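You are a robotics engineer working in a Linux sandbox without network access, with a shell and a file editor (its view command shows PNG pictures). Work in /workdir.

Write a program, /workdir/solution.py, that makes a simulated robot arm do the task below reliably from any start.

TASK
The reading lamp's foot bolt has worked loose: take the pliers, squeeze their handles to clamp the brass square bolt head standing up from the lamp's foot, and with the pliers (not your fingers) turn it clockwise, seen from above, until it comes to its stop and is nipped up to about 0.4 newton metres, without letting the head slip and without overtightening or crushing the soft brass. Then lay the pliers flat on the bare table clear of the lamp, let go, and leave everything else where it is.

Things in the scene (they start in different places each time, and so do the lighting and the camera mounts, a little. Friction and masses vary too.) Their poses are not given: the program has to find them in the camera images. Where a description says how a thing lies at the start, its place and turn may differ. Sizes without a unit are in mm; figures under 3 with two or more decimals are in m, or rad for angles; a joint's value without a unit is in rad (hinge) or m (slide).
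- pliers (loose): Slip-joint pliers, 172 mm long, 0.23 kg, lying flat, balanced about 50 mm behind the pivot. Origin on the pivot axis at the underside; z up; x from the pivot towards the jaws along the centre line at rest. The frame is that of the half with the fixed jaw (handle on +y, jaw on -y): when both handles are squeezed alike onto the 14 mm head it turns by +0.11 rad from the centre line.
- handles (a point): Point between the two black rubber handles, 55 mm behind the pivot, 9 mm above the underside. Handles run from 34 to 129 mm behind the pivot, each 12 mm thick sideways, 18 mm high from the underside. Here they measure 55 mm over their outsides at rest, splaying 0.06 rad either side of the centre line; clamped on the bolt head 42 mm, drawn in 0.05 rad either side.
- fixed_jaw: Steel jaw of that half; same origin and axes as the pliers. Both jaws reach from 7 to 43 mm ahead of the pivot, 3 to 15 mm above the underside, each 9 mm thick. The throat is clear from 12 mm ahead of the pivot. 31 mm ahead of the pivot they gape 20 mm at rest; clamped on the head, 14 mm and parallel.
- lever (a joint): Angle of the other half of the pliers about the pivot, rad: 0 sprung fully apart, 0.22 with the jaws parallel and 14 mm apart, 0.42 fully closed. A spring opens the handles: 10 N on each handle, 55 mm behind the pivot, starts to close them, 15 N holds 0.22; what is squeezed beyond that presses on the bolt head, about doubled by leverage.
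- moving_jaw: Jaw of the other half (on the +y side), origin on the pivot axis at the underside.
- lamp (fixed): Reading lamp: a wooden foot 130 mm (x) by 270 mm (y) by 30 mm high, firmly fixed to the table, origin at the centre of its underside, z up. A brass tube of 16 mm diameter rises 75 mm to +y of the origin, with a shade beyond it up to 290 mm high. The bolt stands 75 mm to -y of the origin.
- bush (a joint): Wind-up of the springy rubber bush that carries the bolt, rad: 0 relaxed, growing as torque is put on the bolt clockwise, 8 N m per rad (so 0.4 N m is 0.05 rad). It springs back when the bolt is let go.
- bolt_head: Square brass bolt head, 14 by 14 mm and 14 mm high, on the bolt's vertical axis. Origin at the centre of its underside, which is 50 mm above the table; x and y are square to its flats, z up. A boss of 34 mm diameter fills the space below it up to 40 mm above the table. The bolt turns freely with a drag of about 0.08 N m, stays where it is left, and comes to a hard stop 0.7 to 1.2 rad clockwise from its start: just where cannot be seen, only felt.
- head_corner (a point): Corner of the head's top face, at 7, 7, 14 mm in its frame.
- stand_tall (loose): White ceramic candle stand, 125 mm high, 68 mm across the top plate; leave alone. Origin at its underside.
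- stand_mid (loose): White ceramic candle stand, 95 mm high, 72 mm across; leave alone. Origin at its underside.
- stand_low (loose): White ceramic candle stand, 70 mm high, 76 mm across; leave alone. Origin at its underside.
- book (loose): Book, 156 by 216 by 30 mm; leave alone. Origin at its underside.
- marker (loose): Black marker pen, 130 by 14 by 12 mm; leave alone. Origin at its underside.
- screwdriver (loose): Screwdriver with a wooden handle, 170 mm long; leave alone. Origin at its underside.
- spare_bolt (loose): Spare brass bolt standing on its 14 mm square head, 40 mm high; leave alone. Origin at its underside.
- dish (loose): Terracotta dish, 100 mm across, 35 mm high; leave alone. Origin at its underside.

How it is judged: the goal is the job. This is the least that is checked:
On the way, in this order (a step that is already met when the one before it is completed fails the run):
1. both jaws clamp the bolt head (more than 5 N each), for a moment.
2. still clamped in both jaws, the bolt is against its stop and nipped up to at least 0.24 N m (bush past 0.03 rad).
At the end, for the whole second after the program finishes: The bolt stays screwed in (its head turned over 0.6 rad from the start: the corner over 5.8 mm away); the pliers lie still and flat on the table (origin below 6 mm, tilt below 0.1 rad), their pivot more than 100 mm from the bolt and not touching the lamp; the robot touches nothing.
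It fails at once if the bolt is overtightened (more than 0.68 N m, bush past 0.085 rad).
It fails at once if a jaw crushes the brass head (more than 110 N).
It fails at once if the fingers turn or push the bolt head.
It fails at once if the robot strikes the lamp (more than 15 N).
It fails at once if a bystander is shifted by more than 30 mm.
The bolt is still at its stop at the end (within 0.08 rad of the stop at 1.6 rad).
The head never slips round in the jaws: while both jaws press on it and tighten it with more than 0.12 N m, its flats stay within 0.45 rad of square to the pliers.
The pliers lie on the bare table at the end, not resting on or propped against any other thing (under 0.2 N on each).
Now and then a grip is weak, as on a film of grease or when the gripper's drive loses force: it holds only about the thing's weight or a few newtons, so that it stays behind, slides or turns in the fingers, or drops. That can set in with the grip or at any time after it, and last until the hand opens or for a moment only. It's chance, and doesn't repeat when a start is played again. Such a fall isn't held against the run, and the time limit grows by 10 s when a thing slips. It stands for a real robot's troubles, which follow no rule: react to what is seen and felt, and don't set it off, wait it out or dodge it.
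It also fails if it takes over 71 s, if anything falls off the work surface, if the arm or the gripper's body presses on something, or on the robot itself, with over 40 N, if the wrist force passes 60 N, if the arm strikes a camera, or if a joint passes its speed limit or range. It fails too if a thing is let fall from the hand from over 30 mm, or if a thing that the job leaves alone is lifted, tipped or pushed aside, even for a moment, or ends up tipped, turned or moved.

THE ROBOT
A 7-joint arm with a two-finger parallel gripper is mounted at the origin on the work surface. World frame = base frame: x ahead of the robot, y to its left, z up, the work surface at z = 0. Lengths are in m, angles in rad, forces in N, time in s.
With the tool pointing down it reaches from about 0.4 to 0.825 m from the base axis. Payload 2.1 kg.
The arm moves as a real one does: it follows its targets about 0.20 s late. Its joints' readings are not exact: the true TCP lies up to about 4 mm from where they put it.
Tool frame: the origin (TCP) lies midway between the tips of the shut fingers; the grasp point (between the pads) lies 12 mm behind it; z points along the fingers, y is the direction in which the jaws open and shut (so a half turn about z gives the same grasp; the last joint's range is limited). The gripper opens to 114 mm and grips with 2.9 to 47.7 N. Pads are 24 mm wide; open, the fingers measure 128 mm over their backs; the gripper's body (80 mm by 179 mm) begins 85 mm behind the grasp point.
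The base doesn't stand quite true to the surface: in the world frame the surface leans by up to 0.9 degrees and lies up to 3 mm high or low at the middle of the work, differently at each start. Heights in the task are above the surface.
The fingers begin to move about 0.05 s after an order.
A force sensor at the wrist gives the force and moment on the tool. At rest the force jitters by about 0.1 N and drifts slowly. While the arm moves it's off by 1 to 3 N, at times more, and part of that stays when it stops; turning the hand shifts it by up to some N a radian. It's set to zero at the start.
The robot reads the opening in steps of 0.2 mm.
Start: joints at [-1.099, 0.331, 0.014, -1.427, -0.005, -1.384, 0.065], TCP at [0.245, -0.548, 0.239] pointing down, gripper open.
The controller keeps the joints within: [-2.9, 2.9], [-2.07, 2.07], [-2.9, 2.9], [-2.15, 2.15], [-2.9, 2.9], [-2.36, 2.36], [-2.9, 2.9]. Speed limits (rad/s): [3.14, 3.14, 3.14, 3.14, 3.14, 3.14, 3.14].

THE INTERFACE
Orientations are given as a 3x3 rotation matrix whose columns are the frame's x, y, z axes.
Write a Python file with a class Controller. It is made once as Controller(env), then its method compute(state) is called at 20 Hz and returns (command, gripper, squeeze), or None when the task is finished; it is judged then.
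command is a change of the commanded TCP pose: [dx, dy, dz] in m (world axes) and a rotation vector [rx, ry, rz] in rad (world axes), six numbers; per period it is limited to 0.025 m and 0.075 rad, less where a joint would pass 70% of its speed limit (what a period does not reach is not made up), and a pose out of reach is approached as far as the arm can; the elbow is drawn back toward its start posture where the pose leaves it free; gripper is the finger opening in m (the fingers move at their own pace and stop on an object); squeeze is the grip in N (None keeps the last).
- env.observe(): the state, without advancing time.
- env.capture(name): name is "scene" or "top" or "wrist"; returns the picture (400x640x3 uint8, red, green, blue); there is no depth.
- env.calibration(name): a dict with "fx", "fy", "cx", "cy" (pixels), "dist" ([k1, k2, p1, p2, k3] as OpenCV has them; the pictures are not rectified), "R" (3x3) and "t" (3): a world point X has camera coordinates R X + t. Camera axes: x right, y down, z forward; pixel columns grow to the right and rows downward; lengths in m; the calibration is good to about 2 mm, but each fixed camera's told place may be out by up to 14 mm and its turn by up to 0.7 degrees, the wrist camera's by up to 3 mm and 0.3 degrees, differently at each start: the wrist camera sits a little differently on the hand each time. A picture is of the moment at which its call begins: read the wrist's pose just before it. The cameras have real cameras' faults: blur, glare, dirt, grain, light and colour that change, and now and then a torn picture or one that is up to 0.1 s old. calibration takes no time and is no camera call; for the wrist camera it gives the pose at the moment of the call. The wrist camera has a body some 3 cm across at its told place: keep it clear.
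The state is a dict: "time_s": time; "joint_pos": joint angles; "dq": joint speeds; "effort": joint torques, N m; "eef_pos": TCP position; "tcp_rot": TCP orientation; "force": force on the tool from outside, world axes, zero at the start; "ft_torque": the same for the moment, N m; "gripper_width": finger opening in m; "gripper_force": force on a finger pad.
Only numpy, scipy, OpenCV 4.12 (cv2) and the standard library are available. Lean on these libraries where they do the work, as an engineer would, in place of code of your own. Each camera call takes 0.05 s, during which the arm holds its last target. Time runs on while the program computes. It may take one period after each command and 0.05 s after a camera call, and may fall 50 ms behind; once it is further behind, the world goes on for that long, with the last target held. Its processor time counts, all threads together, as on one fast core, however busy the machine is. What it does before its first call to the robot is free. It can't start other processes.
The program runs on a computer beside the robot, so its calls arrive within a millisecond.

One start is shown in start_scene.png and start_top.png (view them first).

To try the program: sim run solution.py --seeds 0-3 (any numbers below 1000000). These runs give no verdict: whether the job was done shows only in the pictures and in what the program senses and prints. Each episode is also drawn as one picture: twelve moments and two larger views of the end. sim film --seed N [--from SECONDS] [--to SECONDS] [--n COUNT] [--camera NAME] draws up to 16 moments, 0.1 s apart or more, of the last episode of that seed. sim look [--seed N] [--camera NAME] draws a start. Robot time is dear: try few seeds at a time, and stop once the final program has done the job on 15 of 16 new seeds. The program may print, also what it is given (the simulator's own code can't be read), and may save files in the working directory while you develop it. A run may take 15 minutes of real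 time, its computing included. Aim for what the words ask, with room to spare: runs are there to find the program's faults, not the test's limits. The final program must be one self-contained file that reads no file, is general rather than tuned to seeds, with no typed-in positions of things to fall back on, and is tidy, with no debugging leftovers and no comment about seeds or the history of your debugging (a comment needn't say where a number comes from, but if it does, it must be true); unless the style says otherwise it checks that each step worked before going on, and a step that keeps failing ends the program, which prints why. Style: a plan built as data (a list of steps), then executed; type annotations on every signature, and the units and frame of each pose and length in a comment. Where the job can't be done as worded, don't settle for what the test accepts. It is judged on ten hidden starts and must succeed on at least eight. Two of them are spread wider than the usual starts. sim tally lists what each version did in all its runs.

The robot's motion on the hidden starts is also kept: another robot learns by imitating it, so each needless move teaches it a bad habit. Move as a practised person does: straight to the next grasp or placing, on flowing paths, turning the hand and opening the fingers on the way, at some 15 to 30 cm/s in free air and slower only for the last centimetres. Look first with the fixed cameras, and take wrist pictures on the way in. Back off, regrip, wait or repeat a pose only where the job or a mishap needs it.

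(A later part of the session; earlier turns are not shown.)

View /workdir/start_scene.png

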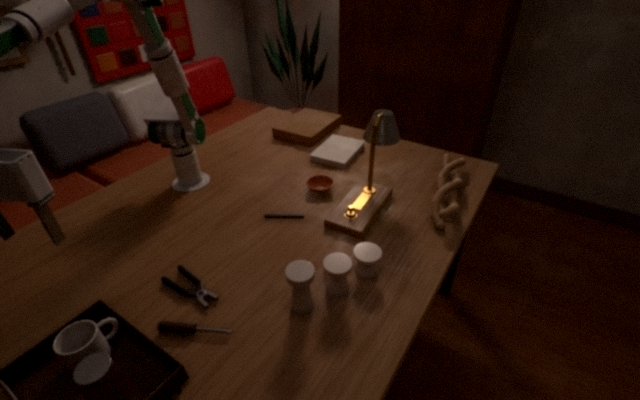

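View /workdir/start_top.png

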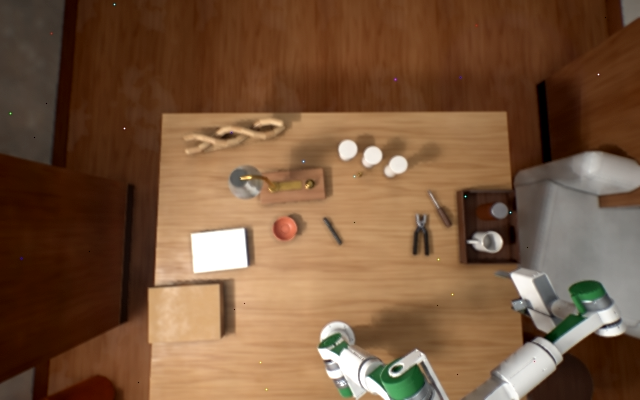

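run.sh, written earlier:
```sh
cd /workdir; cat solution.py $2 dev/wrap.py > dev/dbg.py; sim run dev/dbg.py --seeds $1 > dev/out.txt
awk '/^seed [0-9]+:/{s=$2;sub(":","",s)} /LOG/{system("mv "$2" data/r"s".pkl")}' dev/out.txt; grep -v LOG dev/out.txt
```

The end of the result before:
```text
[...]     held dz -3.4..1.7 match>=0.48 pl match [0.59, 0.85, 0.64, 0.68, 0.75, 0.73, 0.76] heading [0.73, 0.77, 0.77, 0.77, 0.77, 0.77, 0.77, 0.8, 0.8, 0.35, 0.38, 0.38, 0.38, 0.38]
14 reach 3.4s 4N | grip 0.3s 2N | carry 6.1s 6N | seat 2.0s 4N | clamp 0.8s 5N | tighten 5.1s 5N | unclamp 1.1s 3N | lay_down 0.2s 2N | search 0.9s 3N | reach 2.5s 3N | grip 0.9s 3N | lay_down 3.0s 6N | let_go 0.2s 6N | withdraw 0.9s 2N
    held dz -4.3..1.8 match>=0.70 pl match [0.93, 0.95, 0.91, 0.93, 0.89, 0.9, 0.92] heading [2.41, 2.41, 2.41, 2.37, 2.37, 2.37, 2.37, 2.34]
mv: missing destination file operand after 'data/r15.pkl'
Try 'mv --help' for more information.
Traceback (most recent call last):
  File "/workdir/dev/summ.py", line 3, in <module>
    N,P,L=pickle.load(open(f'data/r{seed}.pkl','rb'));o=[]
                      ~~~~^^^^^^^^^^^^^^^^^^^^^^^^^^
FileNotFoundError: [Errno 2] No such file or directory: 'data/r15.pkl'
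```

```bash
cd /workdir; rm -f data/r_*; python3 dev/show.py 13 log 15.7 16.4 | tr -s ' '; python3 dev/show.py 13,18,20,14 search grip held0 clamped | cut -c1-420; python3 dev/show.py 13 pliers held | awk '$1>16&&$1<28'; python3 dev/pics.py 13 13 30; cp pics/a.png pics/b.png
sed -i "s/_P.append((n,st,c,im))/_P.append((n,st,c,cv2.imencode('.jpg',im,[1,96])[1]))/" dev/wrap.py; sed -i "s/p\[3\].copy()/(p[3].copy() if p[3].ndim==3 else cv2.imdecode(p[3],1))/" dev/pics.py; bash dev/run.sh 15 dev/inject.py;  python3 dev/show.py 15 search grip held0 clamped pliers held | awk '$1>14&&$1<29'| cut -c1-420;python3 dev/pics.py 15 12 29
```

View /workdir/pics/b.png

View /workdir/pics/a.png

```text
== 13
15.72 tighten [513.7 103.1 54.9 295.8] [ 0.7 -2.2 -1.6] [-0.05 0.26 0.1 ] 41.0 45.9
15.77 tighten [513.4 104. 54.9 283.5] [ 1. -2.3 -1.3] [-0.05 0.21 0.09] 41.0 45.9
15.82 tighten [513.1 104.9 54.9 272.3] [ 0.7 -2.7 -1.1] [-0.05 0.15 0.09] 41.0 45.9
15.87 tighten [512.8 105.7 55. 261.8] [ 0.6 -2.3 -2. ] [-0.05 0.09 0.07] 41.0 45.9
15.92 clamp [515.5 107.5 55.3 250.5] [ 2.8 -1.1 -0.9] [ 0.05 -0.14 0.05] 59.9 0.0
15.97 clamp [513.9 108.8 55.5 237.6] [ 1.2 -2. -1.1] [-0.07 -0.04 0.05] 46.5 0.0
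16.02 clamp [511.4 110.2 55.6 237.2] [ 0.2 -0.6 1. ] [0.01 0.11 0.07] 35.9 0.0
16.07 search [512.6 109.9 55.6 238.1] [ 1.8 -1.9 0.5] [-0.01 -0.03 0.06] 32.1 0.0
16.12 search [514.1 109.2 55.6 240.1] [ 1.7 -1.7 0.7] [ 0.01 -0.02 0.06] 30.8 0.0
16.17 search [515. 108.8 55.7 242.2] [ 1.9 -2.4 -0.3] [ 0.02 -0.02 0.06] 33.6 0.0
16.22 search [515.3 108.5 55.7 243.4] [ 1.8 -1.8 -0.8] [ 0.02 -0.06 0.06] 39.1 0.0
16.27 search [514.1 108.2 56.3 243.8] [ 1. -1.6 -0.7] [ 0.02 -0.01 0.06] 45.4 0.0
16.32 search [512.8 108. 57.9 244. ] [ 1. -1.2 -1.3] [ 0.02 -0.01 0.06] 52.0 0.0
16.37 search [511.7 107.9 60.9 243.2] [ 1.3 -1.7 -1. ] [0.02 0. 0.06] 58.6 0.0
== 13
1.57 grip [-0.051   0.      0.0045  0.      0.      0.    ] 0.0913
6.27 held0 [ 0.05   -0.     -0.0055 -0.      0.0001 -0.    ]
13.87 clamped 0.0410 45.8277
17.07 search [(array([ 5.41065477e-01,  1.07938176e-01, -3.61123290e-04,  2.09439510e-01,
        0.00000000e+00,  0.00000000e+00]), 0.5183172821998596), (array([0.54906548, 0.11193818, 0.02463888, 0.20943951, 0.        ,
       0.        ]), 0.5033611059188843)] [Fit(pose=array([ 0.55613343,  0.1156267 ,  0.038354  ,  0.24628227, -0.32676011,
       -0.03266453]), matched=0.8870967741935484, seen=1.0), Fit(pose=array([ 0.55618193,  0.11569232,  0.03862993,  0.24649656, -0.32758903,
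       -0.03108612]), matched=0.8951612903225806, seen=1.0)]
17.07 grip [-0.051   0.      0.0045  0.      0.      0.    ] 0.0704
22.28 held0 [ 0.0514 -0.     -0.0041 -0.     -0.0015 -0.    ]
27.98 clamped 0.0386 45.3277
== 18
1.48 grip [-0.051   0.      0.0045  0.      0.      0.    ] 0.1242
5.53 held0 [ 0.0511  0.     -0.0045 -0.     -0.0008  0.    ]
12.03 clamped 0.0404 45.8307
15.47 search [(array([0.59109867, 0.14594616, 0.00092973, 0.10471976, 0.        ,
       0.        ]), 0.5653735399246216), (array([0.59909867, 0.14594616, 0.02592973, 0.10471976, 0.        ,
       0.        ]), 0.522582471370697)] [Fit(pose=array([ 5.91284722e-01,  1.46582753e-01,  2.02538007e-02,  1.25617501e-01,
        4.96298119e-08, -9.18781638e-08]), matched=0.6612903225806451, seen=1.0), Fit(pose=array([ 0.58989161,  0.14532008,  0.02135127,  0.11347657,  0.09249054,
       -0.0569664 ]), matched=0.6209677419354839, seen=1.0)]
15.47 grip [-0.051   0.      0.0045  0.      0.      0.    ] 0.0578
18.82 held0 [ 0.0511 -0.     -0.0042 -0.      0.0003 -0.    ]
23.98 clamped 0.0404 45.9029
== 20
1.61 grip [-0.051   0.      0.0045  0.      0.      0.    ] 0.1423
5.71 held0 [ 0.0514 -0.     -0.0039  0.     -0.0004 -0.    ]
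11.46 search [(array([0.50943503, 0.11896372, 0.00372228, 0.73303829, 0.        ,
       0.        ]), 0.560989260673523), (array([0.50543503, 0.12296372, 0.02872228, 0.73303829, 0.        ,
       0.        ]), 0.5449557900428772)] [Fit(pose=array([ 0.51120965,  0.12185095,  0.02195859,  0.7401689 , -0.1798442 ,
       -0.12281351]), matched=0.9274193548387096, seen=1.0), Fit(pose=array([ 0.51117958,  0.12201675,  0.02228373,  0.74080482, -0.18330413,
       -0.1177637 ]), matched=0.9112903225806451, seen=1.0)]
11.46 grip [-0.051   0.      0.0045  0.      0.      0.    ] 0.0554
14.62 held0 [ 0.0511 -0.     -0.0041 -0.      0.     -0.    ]
19.12 clamped 0.0408 45.8319
== 14
1.58 grip [-0.051   0.      0.0045  0.      0.      0.    ] 0.1820
5.33 held0 [ 0.0502 -0.     -0.0051 -0.      0.0015  0.    ]
14.28 clamped 0.0406 45.8803
21.63 search [(array([ 5.52789147e-01,  1.24445975e-01, -3.70801830e-04,  1.25663706e+00,
        0.00000000e+00,  0.00000000e+00]), 0.6413651704788208), (array([0.55278915, 0.13244598, 0.0246292 , 1.25663706, 0.        ,
       0.        ]), 0.6152770519256592)] [Fit(pose=array([ 0.55001383,  0.13449053,  0.02796994,  1.32740354, -0.22142825,
        0.03924718]), matched=0.9758064516129032, seen=1.0), Fit(pose=array([ 0.54999661,  0.13450654,  0.02802095,  1.32751416, -0.22130083,
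        0.04011904]), matched=0.9758064516129032, seen=1.0)]
21.63 grip [-0.051   0.      0.0045  0.      0.      0.    ] 0.0746
24.48 held0 [ 0.0512 -0.     -0.0041 -0.      0.     -0.    ]
17.38 pliers 0.5089 [ 0.5564  0.1154  0.0389  0.2454 -0.3326 -0.0581] 0.9113 1.0000
17.53 pliers 0.5114 [ 0.5563  0.1157  0.0391  0.2431 -0.3305 -0.0425] 0.8790 1.0000
17.68 pliers 0.5130 [ 0.5564  0.1153  0.0383  0.2437 -0.3264 -0.0657] 0.9032 1.0000
17.83 pliers 0.5155 [ 0.5563  0.1152  0.0382  0.2444 -0.3326 -0.0741] 0.9032 1.0000
18.03 pliers 0.5095 [ 0.556   0.1156  0.0385  0.2442 -0.3179 -0.0419] 0.9435 1.0000
18.23 pliers 0.4856 [ 0.556   0.1156  0.0388  0.2452 -0.3233 -0.0528] 0.9435 1.0000
18.43 pliers 0.4621 [ 0.556   0.1156  0.0389  0.2437 -0.3218 -0.061 ] 0.8871 1.0000
18.63 pliers 0.4604 [ 0.5483  0.1139  0.0313  0.2292 -0.2186 -0.0232] 0.6964 0.9032
18.83 pliers 0.4368 [ 0.556   0.1165  0.0395  0.2441 -0.3411 -0.0206] 0.8509 0.9194
18.98 pliers 0.4352 [ 0.5488  0.1144  0.0322  0.2307 -0.233  -0.0011] 0.5833 0.8710
19.13 pliers 0.4468 [ 0.5556  0.1166  0.0398  0.2415 -0.3267 -0.0024] 0.7966 0.9516
19.28 pliers 0.4404 [ 0.5488  0.1146  0.0322  0.2286 -0.2271  0.0131] 0.6396 0.8952
19.43 pliers 0.4384 [ 0.5487  0.1153  0.0345  0.2351 -0.243   0.0494] 0.6111 0.8710
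19.58 pliers 0.4418 [ 0.5553  0.1169  0.0403  0.2401 -0.3288  0.0327] 0.8684 0.9194
19.73 pliers 0.4309 [ 0.5488  0.1151  0.0342  0.2337 -0.2432  0.0328] 0.6036 0.8952
19.88 pliers 0.4429 [ 0.5555  0.117   0.0414  0.2424 -0.3408  0.031 ] 0.8017 0.9758
20.03 pliers 0.4377 [ 0.5488  0.1154  0.0343  0.2344 -0.2396  0.0555] 0.6216 0.8952
20.18 pliers 0.4310 [ 0.5482  0.1156  0.0347  0.2366 -0.2291  0.0714] 0.5888 0.8629
20.33 pliers 0.4366 [ 0.5485  0.1151  0.0339  0.2359 -0.2373  0.0385] 0.6000 0.8871
20.48 pliers 0.4384 [ 0.548   0.116   0.0353  0.234  -0.2219  0.1131] 0.6306 0.8952
20.63 pliers 0.4354 [ 0.5476  0.1163  0.0378  0.2332 -0.2027  0.1267] 0.5893 0.9032
20.78 pliers 0.4180 [ 0.5551  0.1171  0.0415  0.2409 -0.3191  0.0595] 0.8468 1.0000
20.93 pliers 0.4306 [ 0.5482  0.116   0.0357  0.238  -0.2307  0.1103] 0.6396 0.8952
21.08 pliers 0.4287 [ 0.5485  0.1164  0.0365  0.2387 -0.2454  0.1368] 0.6757 0.8952
23.33 held [ 0.2666 -0.4926 -2.3976 25.3028] 0.6458 9.1523
23.53 held [ 0.0489 -0.7296 -3.3954 24.1449] 0.5773 9.1520
23.73 held [ 0.039  -0.6845 -3.0498 22.9254] 0.5417 9.1575
24.03 held [ 0.208  -0.4908 -2.0019 24.2884] 0.5158 9.1349
24.33 held [ 0.1013 -0.2807 -2.2234 25.9129] 0.5745 9.1125
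24.53 held [-0.081  -0.3258 -2.9549 27.784 ] 0.6277 9.1109
24.68 held [ 0.0511 -0.2327 -2.8282 30.3111] 0.6289 9.1033
24.83 held [-0.0548 -0.2553 -2.8594 31.5561] 0.5833 9.0777
25.03 held [ 0.1363 -0.2337 -2.2069 31.8939] 0.6170 9.1080
26.08 held [ 0.6308 -0.4307 -1.883  26.2702] 0.6064 9.0833
27.18 held [ 0.9002 -0.4332 -0.2687 24.8508] 0.4783 9.0754
seed 15: ran (39.93 s, 1.43 s of it while the program computed)
  peaks (forces smoothed over 0.04 s; joint_speed as a share of its limit): {'wrist_N': 6.17, 'joint_speed': 0.38}
  printed:
    inject ('tighten', 1.5, 'drop')
    15.3 s, turn and nip up the bolt: the clamp gave way.
    15.6 s, clamp the head: the grip is weak.
    15.8 s, take the jaws off the head: the pliers have left the fingers.
    27.3 s, clamp the head: the jaws are not on the head's flats.
    33.0 s, clamp the head: the jaws are not on the head's flats.
    38.6 s, clamp the head: the jaws are not on the head's flats.
    Giving up: this step keeps failing.
seed 15 drawn, picture: /workdir/pics/film_66_15.png
1 run
16.87 search [(array([ 0.60130002,  0.1743419 , -0.00704759,  0.73303829,  0.        ,
16.87 grip [-0.051   0.      0.0045  0.      0.      0.    ] 0.0668
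17.18 pliers 0.5413 [ 0.6066  0.1861  0.0391  0.7996 -0.327  -0.0643] 0.9355 1.0000
17.32 pliers 0.5462 [ 0.6067  0.1861  0.0398  0.7988 -0.3282 -0.0693] 0.9194 1.0000
17.48 pliers 0.5411 [ 0.6066  0.1863  0.0401  0.7998 -0.3258 -0.0631] 0.9113 1.0000
17.62 pliers 0.5500 [ 0.6065  0.186   0.0392  0.7987 -0.3208 -0.0661] 0.9194 1.0000
17.82 pliers 0.5521 [ 0.6066  0.186   0.0399  0.7976 -0.3189 -0.0689] 0.9435 1.0000
18.02 pliers 0.5480 [ 0.6066  0.1859  0.0396  0.7974 -0.3148 -0.0738] 0.9435 1.0000
18.23 pliers 0.5143 [ 0.6066  0.1859  0.0395  0.7972 -0.3137 -0.0706] 0.9194 1.0000
18.43 pliers 0.4997 [ 0.6031  0.1803  0.0323  0.7857 -0.2374 -0.1257] 0.6964 0.9032
18.62 pliers 0.4996 [ 0.6074  0.1857  0.04    0.795  -0.337  -0.105 ] 0.8947 0.9194
18.77 pliers 0.4945 [ 0.6035  0.1801  0.0314  0.7826 -0.2345 -0.1333] 0.7000 0.8871
18.93 pliers 0.5021 [ 0.6038  0.1797  0.0315  0.7789 -0.241  -0.1656] 0.6759 0.8710
19.07 pliers 0.5097 [ 0.6033  0.1803  0.0327  0.7815 -0.2524 -0.1208] 0.6518 0.9032
19.23 pliers 0.5129 [ 0.6033  0.1802  0.0329  0.78   -0.2488 -0.131 ] 0.6518 0.9032
19.38 pliers 0.5192 [ 0.6036  0.1801  0.0332  0.7831 -0.2594 -0.1588] 0.6757 0.8952
19.52 pliers 0.5210 [ 0.6033  0.1796  0.0324  0.7768 -0.2434 -0.1552] 0.6518 0.9032
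20.77 held0 [ 0.0511  0.     -0.0045  0.      0.001   0.    ]
21.88 held [ 0.2761  0.3099 -3.0897 -7.4378] 0.6154 8.9787
22.07 held [ 0.0997  0.3582 -3.6442 -6.5922] 0.6374 8.9850
22.27 held [ 0.3111  0.2852 -3.2854 -7.916 ] 0.5934 8.9863
22.52 held [ 0.1747  0.3179 -4.3665 -6.8013] 0.6044 8.9738
22.77 held [ 0.3231  0.3389 -4.1029 -6.6471] 0.6374 8.9617
23.02 held [-0.0153  0.2497 -4.8336 -7.8346] 0.6556 8.9574
23.27 held [ -0.9828   0.1765  -4.861  -10.3374] 0.5455 8.9501
23.52 held [ 0.9972  0.2269 -2.6226 -8.8841] 0.6264 8.9451
23.77 held [  1.1754   0.0737  -2.7214 -10.6235] 0.6484 8.9396
23.93 held [  1.1486   0.0607  -2.4865 -11.6566] 0.6264 8.9359
24.07 held [  1.3732   0.0563  -2.3471 -11.5361] 0.6264 8.9393
24.23 held [  1.3071   0.0503  -2.5074 -11.6134] 0.6593 8.9326
24.38 held [  1.2923   0.0535  -2.3904 -12.8446] 0.6154 8.9354
25.32 held [  1.5089   0.1906  -1.0961 -10.5097] 0.6111 8.9394
26.48 held [  1.604    0.0694  -1.0865 -10.5603] 0.6923 9.0637
27.27 clamped 0.0380 45.0770
28.62 held [  1.6396   0.0194  -1.1823 -12.4574] 0.6484 8.9218
28.82 held [  1.5416   0.0438  -1.6412 -11.6894] 0.6484 8.9207
28.98 held [  1.5601   0.0481  -1.5491 -12.2187] 0.6264 8.9251
```

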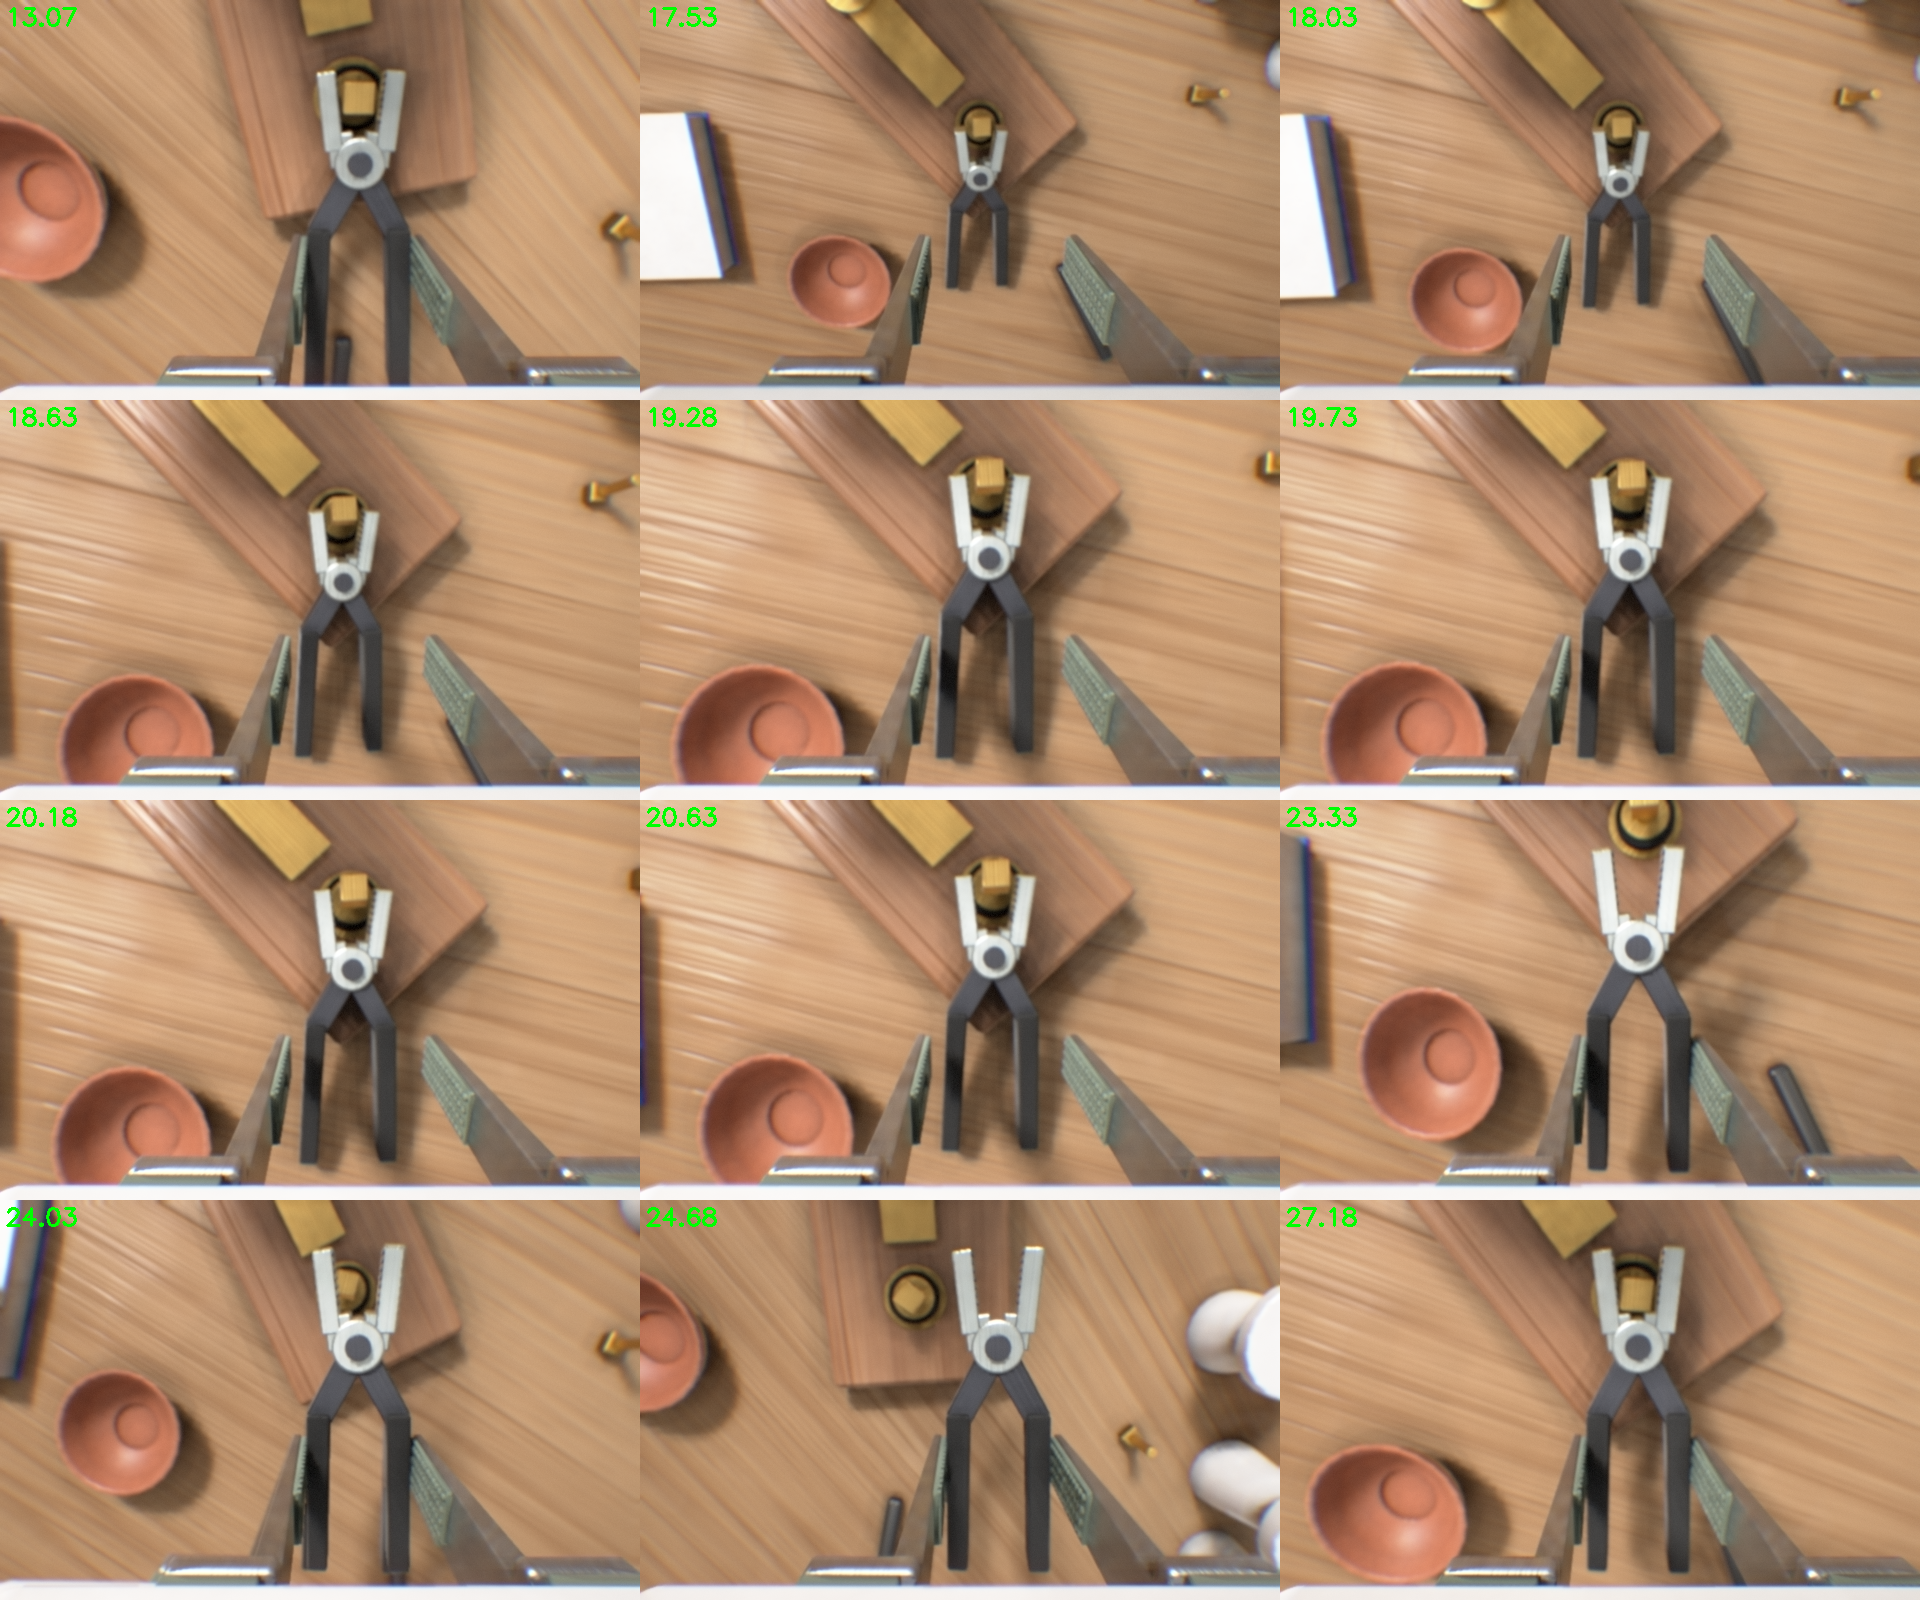

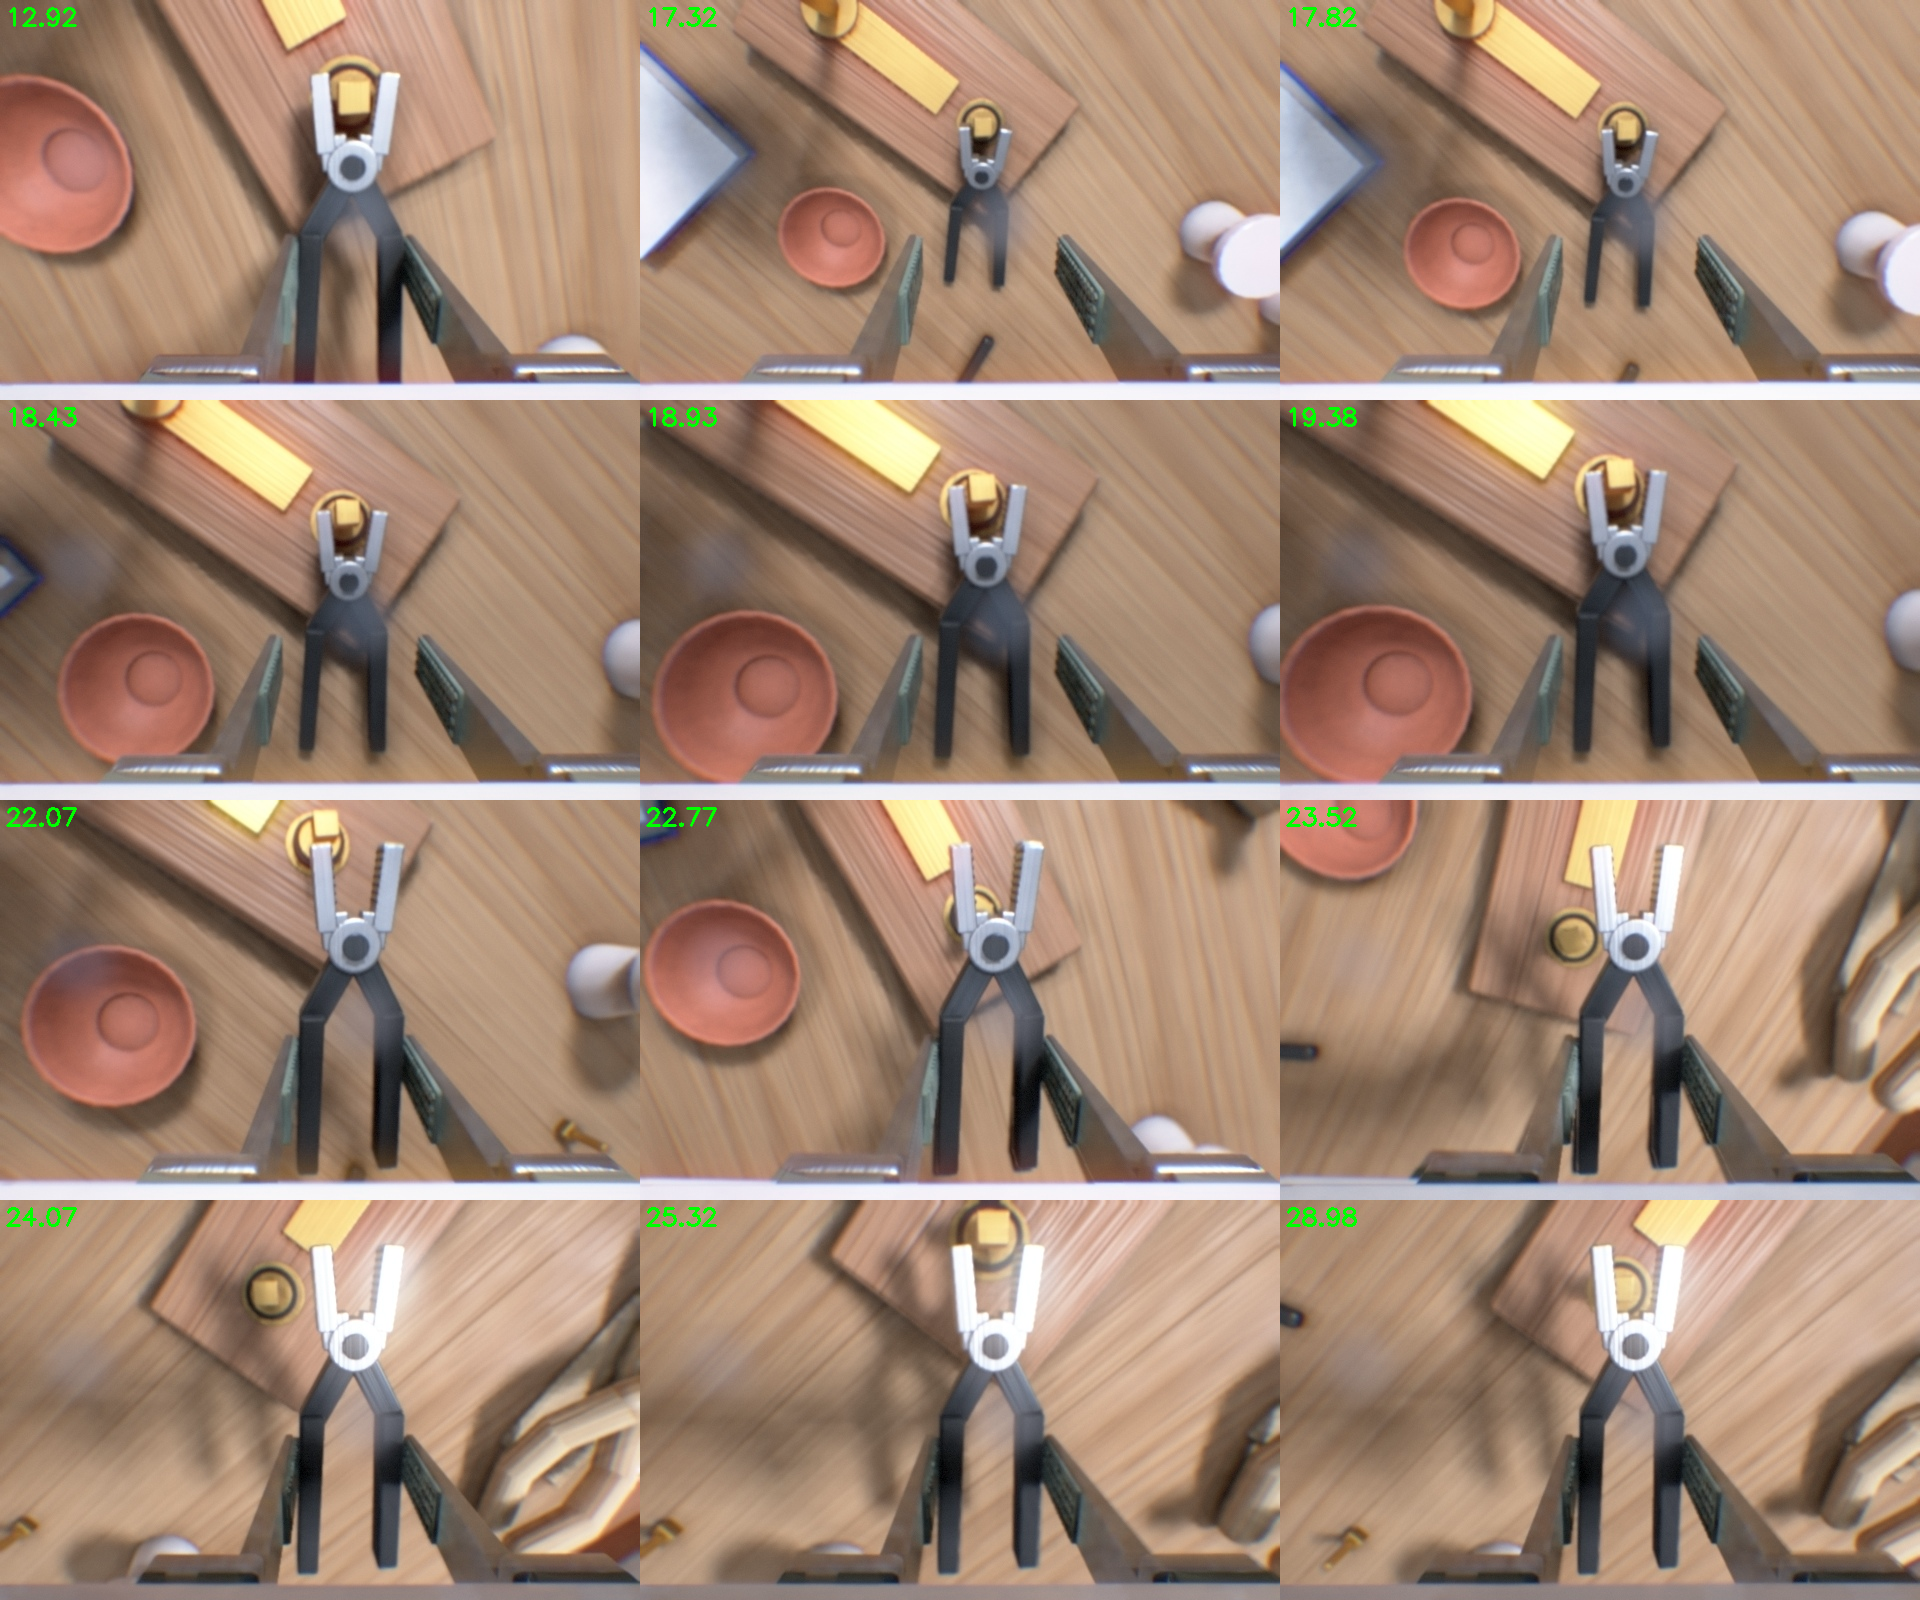

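```bash
cd /workdir; PYTHONPATH=dev python3 - <<'E'
from ed import *
cut("def fit_lying_pliers","def fit_held_pliers",'''def fit_lying_pliers(view: View, guess: Pose, may_tilt: bool, last: Optional[Pose] = None) -> Fit:
    """Refine the pose of open pliers that lie level or, if may_tilt, are possibly propped up.
    last is their pose in an earlier picture."""
    level = fit_outline(view, pliers_outline(), guess, make_pose(0.01, 0.01, 0.015, 0.1, 1e-4, 1e-4),
                        (8, 6, 4, 3, 2.5))
    if not may_tilt:
        return level
    fits = [fit_outline(view, pliers_outline(), start, make_pose(0.02, 0.02, 0.03, 0.1, 0.2, 0.1),
                        (10, 8, 6, 4, 3, 2.5)) for start in (level.pose, last) if start is not None]
    propped = max(fits, key=lambda fit: fit.matched)
    if abs(propped.pose[5]) < 0.08:  # less roll than one picture can tell
        propped.pose[5] = 0.0
    return propped if tilt(propped.pose) > 0.1 and propped.matched > level.matched + 0.05 else level


''')
rep("fit_lying_pliers(view, np.r_[guess[:4], self.pliers[4:]], self.fallen)","fit_lying_pliers(view, guess, self.fallen, self.pliers)")
rep("fit.matched > 0.58 and fit.seen > 0.65","fit.matched > 0.54 and fit.seen > 0.65")
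rep("(0.0385, 0.043)","(0.037, 0.043)")
rep("        if self.bolt_sightings:\n","        if self.bolt_sightings or self.turned:\n")
rep("        self.heading = np.arctan2(self.bolt[1], self.bolt[0]) + FULL_TURN / 2\n","        self.heading = arm.pose[3] if self.turned else np.arctan2(self.bolt[1], self.bolt[0]) + FULL_TURN / 2\n")
rep('''            self.turned = turned_before + angle
''','''            self.turned, self.bolt[3] = turned_before + angle, arm.pose[3] + self.held[3]
''')
rep('''"the clamp gave way")
''','''"the clamp gave way")
            if np.linalg.norm((place(self.pliers, BITE) - self.bolt[:3])[:2]) > 0.012:
                raise StepFailed(Trouble.POOR_GRIP, "the fingers are sliding along the handles")
            self.note('drift', np.linalg.norm((place(self.pliers, BITE) - self.bolt[:3])[:2]))
''')
rep("        if self.odd_pictures >= 2:\n","        if self.odd_pictures >= 2 and self.working:\n")
rep('''        over = make_pose(*(self.pliers[:2] + turn2d([-0.03, 0], arm.pose[3])), TOP_TRAVEL_Z, arm.pose[3])
        yield from self.rise(self.around.travel_height(arm.pose, over, None, 0.1))
''','''        over = make_pose(*(self.pliers[:2] + turn2d([-0.04, 0], arm.pose[3])), 0.0, arm.pose[3])
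        over[2] = self.around.travel_height(arm.pose, over, None, min(self.pliers[2] + 0.09, TOP_TRAVEL_Z))
        yield from self.rise(over[2])
''')
cut("    def lay_down","        yield from self.glide(lambda: down + make_pose(z=0.02)",'''    def lay_down(self) -> Action:
        """Set the pliers on bare table; for a regrip, back where they were if that is just below."""
        arm = self.arm
        self.working = False
        down = self.picked_at
        if (self.tight or self.fallen or tilt(self.gripped) > WORKING_LEAN
                or span((arm.pose - down) * LEVEL_PART) > 0.02):
            self.sight_held(*self.wrist_view())
            spot = self.around.choose_spot(arm.goal, self.held)
            spot[2] = (self.table_z + self.bolt[2]) / 2
            self.note('spot', spot)
            down = hand_for(spot, self.held)
            may_dangle = self.odd_pictures or self.weak_periods
            travel_z = self.around.travel_height(arm.goal, down, self.held, 0.14 if may_dangle else 0.09)
            yield from self.rise(travel_z, self.feel_grip)
        over = np.r_[down[:2], arm.goal[2], down[3:]]
        yield from self.glide(lambda: over, FREE_SPEED, self.feel_grip)
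''')
rep("(arm.pose - above(0.0)) * [1, 1, 0, 1, 1, 1]","(arm.pose - above(0.0)) * LEVEL_PART")
rep("TRIES = 4","LEVEL_PART = np.array([1, 1, 0, 1, 1, 1])  # of a Pose: all but the height\nTRIES = 4")
rep("        self.held, self.slip = self.gripped.copy(), np.zeros(4)\n","        self.held, self.slip, self.picked_at = self.gripped.copy(), np.zeros(4), arm.pose.copy()\n")
rep("        self.held = make_pose()  #","        self.picked_at = make_pose()  # the hand when the fingers closed\n        self.held = make_pose()  #")
E
cat >> dev/summ.py <<'E'
    T=[n for n in N if n[1]=='turn']
    if T:print('    drift %.1f'%(1e3*max(n[2] for n in N if n[1]=='drift')),'peak T %.2f drag %.2f'%(max(n[4] for n in T),T[-1][5]),'force-based rise %.2f'%(np.mean([n[6] for n in T[-5:]])-np.median([n[6] for n in T if .1<T[-1][3]-n[3]<.2])),'w',T[0][-1],T[-1][-1],'touch',[round(n[0],1) for n in N if n[1]=='touch'])
E
bash dev/run.sh 15 dev/inject.py; bash dev/run.sh 100-107 | grep -v drawn; python3 dev/summ.py 15,$(seq -s, 100 107)
```

```text
seed 15: ran (37.69 s, 1.49 s of it while the program computed)
  peaks (forces smoothed over 0.04 s; joint_speed as a share of its limit): {'wrist_N': 5.3, 'joint_speed': 0.32}
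  printed:
    inject ('tighten', 1.5, 'drop')
    15.2 s, turn and nip up the bolt: the clamp gave way.
    15.5 s, clamp the head: the grip is weak.
    15.8 s, take the jaws off the head: the pliers have left the fingers.
    Bolt turned 1.03 rad and nipped up to 0.39 N m.
    Done.
seed 15 drawn, picture: /workdir/pics/film_67_15.png
1 run
seed 100: ran (24.52 s, 1.22 s of it while the program computed)
  peaks (forces smoothed over 0.04 s; joint_speed as a share of its limit): {'wrist_N': 7.03, 'joint_speed': 0.33}
  printed:
    Bolt turned 0.98 rad and nipped up to 0.40 N m.
    Done.
seed 101: ran (25.07 s, 1.22 s of it while the program computed)
  peaks (forces smoothed over 0.04 s; joint_speed as a share of its limit): {'wrist_N': 6.51, 'joint_speed': 0.24}
  printed:
    Bolt turned 1.04 rad and nipped up to 0.41 N m.
    Done.
seed 102: ran (31.26 s, 1.21 s of it while the program computed)
  peaks (forces smoothed over 0.04 s; joint_speed as a share of its limit): {'wrist_N': 5.29, 'joint_speed': 0.36}
  printed:
    6.7 s, grip the handles: there was room only for a leaning grip.
    Bolt turned 0.87 rad and nipped up to 0.41 N m.
    Done.
seed 103: ran (25.45 s, 1.2 s of it while the program computed)
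  peaks (forces smoothed over 0.04 s; joint_speed as a share of its limit): {'wrist_N': 5.54, 'joint_speed': 0.34}
  printed:
    Bolt turned 1.03 rad and nipped up to 0.39 N m.
    Done.
seed 104: ran (23.36 s, 1.21 s of it while the program computed)
  peaks (forces smoothed over 0.04 s; joint_speed as a share of its limit): {'wrist_N': 8.18, 'joint_speed': 0.32}
  printed:
    Bolt turned 0.91 rad and nipped up to 0.40 N m.
    Done.
seed 105: ran (31.57 s, 1.18 s of it while the program computed)
  peaks (forces smoothed over 0.04 s; joint_speed as a share of its limit): {'wrist_N': 7.81, 'joint_speed': 0.4}
  printed:
    13.6 s, turn and nip up the bolt: there is no room to turn further with this bite.
    Bolt turned 1.17 rad and nipped up to 0.41 N m.
    Done.
seed 106: ran (25.77 s, 1.22 s of it while the program computed)
  peaks (forces smoothed over 0.04 s; joint_speed as a share of its limit): {'wrist_N': 7.2, 'joint_speed': 0.41}
  printed:
    Bolt turned 0.77 rad and nipped up to 0.39 N m.
    Done.
seed 107: ran (29.44 s, 1.19 s of it while the program computed)
  peaks (forces smoothed over 0.04 s; joint_speed as a share of its limit): {'wrist_N': 7.37, 'joint_speed': 0.51}
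  printed:
    Bolt turned 1.26 rad and nipped up to 0.40 N m.
    Done.
8 run
15 reach 4.6s 5N | grip 0.3s 1N | carry 4.2s 4N | seat 2.0s 3N | clamp 0.8s 2N | tighten 1.6s 2N | clamp 0.3s 2N | unclamp 0.4s 1N | search 1.0s 2N | reach 2.9s 2N | grip 0.9s 3N | carry 1.8s 4N | seat 2.0s 4N | clamp 0.8s 3N | tighten 5.1s 5N | unclamp 1.1s 3N | lay_down 3.7s 6N | let_go 0.2s 6N | withdraw 0.9s 2N
    held dz -2.0..3.1 match>=0.66 pl match [0.92, 0.93, 0.9, 0.86, 0.88, 0.83, 0.86] heading [1.26, 1.29, 1.29, 1.29, 1.29, 1.29, 0.94, 0.87, 0.87, 0.87, 0.87]
    drift 0.9 peak T 0.32 drag 0.00 force-based rise 0.30 w 0.041202 0.041202 touch [34.9]
100 reach 4.2s 6N | grip 0.3s 1N | carry 3.7s 5N | seat 2.0s 4N | clamp 0.8s 4N | tighten 5.0s 4N | unclamp 1.1s 2N | lay_down 3.2s 8N | let_go 0.2s 6N | withdraw 0.9s 3N
    held dz -1.7..4.1 match>=0.82 pl match [0.89, 0.85, 0.83, 0.86, 0.75, 0.83, 0.83] heading [1.82, 1.78, 1.78, 1.78, 1.82, 1.82, 1.82, 1.82]
    drift 2.7 peak T 0.36 drag 0.04 force-based rise 0.31 w 0.040446 0.040446 touch [21.7]
101 reach 3.8s 6N | grip 0.3s 1N | carry 4.2s 5N | seat 2.0s 4N | clamp 0.8s 2N | tighten 5.4s 7N | unclamp 1.1s 4N | lay_down 3.5s 7N | let_go 0.2s 7N | withdraw 0.9s 3N
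    held dz -2.0..4.4 match>=0.77 pl match [0.73, 0.75, 0.77, 0.73, 0.59, 0.68, 0.69] heading [1.01, 0.87, 0.87, 0.87, 0.84, 0.84, 0.84, 0.84]
    drift 3.7 peak T 0.38 drag 0.05 force-based rise 0.32 w 0.040257 0.040257 touch [22.3]
102 reach 4.8s 4N | grip 0.3s 1N | lay_down 3.4s 6N | let_go 0.2s 5N | reach 2.5s 2N | grip 0.3s 1N | carry 4.1s 5N | seat 1.9s 3N | clamp 0.8s 4N | tighten 4.4s 4N | unclamp 1.1s 4N | lay_down 3.3s 4N | let_go 0.2s 3N | withdraw 0.9s 6N
    held dz -2.5..5.7 match>=0.70 pl match [0.85, 0.84, 0.85, 0.9, 0.83, 0.81, 0.88] heading [2.06, 2.13, 2.13, 2.16, 2.16, 2.2, 2.16]
    drift 2.4 peak T 0.39 drag 0.05 force-based rise 0.31 w 0.041202 0.041202 touch [9.8, 28.4]
103 reach 4.0s 3N | grip 0.3s 2N | carry 4.6s 6N | seat 2.1s 4N | clamp 0.8s 4N | tighten 5.3s 7N | unclamp 1.1s 3N | lay_down 3.3s 6N | let_go 0.2s 3N | withdraw 0.9s 2N
    held dz -4.2..0.6 match>=0.72 pl match [0.99, 0.98, 0.98, 0.97, 0.85, 0.9, 0.94] heading [0.94, 0.91, 0.91, 0.98, 0.91, 0.91, 0.94, 0.91, 0.91, 0.91]
    drift 5.2 peak T 0.42 drag 0.08 force-based rise 0.34 w 0.040824000000000006 0.040824000000000006 touch [22.6]
104 reach 4.5s 5N | grip 0.3s 1N | carry 2.7s 4N | seat 2.0s 3N | clamp 0.8s 3N | tighten 4.7s 6N | unclamp 1.1s 4N | lay_down 3.4s 9N | let_go 0.2s 7N | withdraw 0.9s 2N
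    held dz -2.4..0.4 match>=0.76 pl match [0.84, 0.83, 0.81, 0.77, 0.68, 0.73, 0.75] heading [0.73, 0.77, 0.77, 0.77, 0.77, 0.77, 0.77, 0.77, 0.77, 0.77, 0.73]
    drift 1.3 peak T 0.41 drag 0.08 force-based rise 0.35 w 0.040257 0.040257 touch [20.6]
105 reach 3.8s 3N | grip 0.3s 2N | carry 3.7s 6N | seat 2.0s 4N | clamp 0.8s 3N | tighten 1.4s 3N | unclamp 1.1s 3N | carry 2.6s 4N | seat 1.9s 4N | clamp 0.8s 3N | tighten 5.0s 4N | unclamp 1.1s 3N | lay_down 2.9s 8N | let_go 0.2s 7N | withdraw 0.9s 3N
    held dz -2.2..3.2 match>=0.62 pl match [0.76, 0.79, 0.81, 0.73, 0.74, 0.73, 0.81] heading [6.18, 6.18, 6.18, 6.18, 6.18, 6.18, 6.18, 6.18, 1.19, 1.19, 1.19, 1.12, 1.08, 1.05, 1.08, 1.05, 1.08]
    drift 2.5 peak T 0.41 drag 0.07 force-based rise 0.30 w 0.040635000000000004 0.040635000000000004 touch [28.7]
106 reach 3.8s 3N | grip 0.3s 2N | carry 5.2s 6N | seat 2.0s 4N | clamp 0.8s 3N | tighten 4.0s 7N | unclamp 1.1s 3N | lay_down 4.5s 8N | let_go 0.2s 5N | withdraw 0.9s 2N
    held dz -2.1..4.5 match>=0.73 pl match [0.77, 0.82, 0.82, 0.75, 0.73, 0.77, 0.8] heading [5.24, 5.24, 5.24, 5.27, 5.27, 0.49, 0.49, 0.49, 0.49, 0.49, 0.49, 0.49, 0.49, 0.49, 0.49]
    drift 2.8 peak T 0.42 drag 0.10 force-based rise 0.27 w 0.040635000000000004 0.040635000000000004 touch [23.0]
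107 reach 4.1s 5N | grip 0.3s 1N | carry 7.2s 6N | seat 2.2s 4N | clamp 0.8s 3N | tighten 6.8s 7N | unclamp 1.1s 4N | lay_down 2.9s 8N | let_go 0.2s 6N | withdraw 0.9s 2N
    held dz -4.2..2.8 match>=0.64 pl match [0.88, 0.86, 0.86, 0.84, 0.65, 0.66, 0.65] heading [1.61, 1.61, 1.57, 1.54, 1.54, 1.54, 1.54, 1.54, 1.54, 1.54, 1.54, 1.5, 1.54]
    drift 6.2 peak T 0.33 drag 0.01 force-based rise 0.32 w 0.041202 0.041202 touch [26.6]
```

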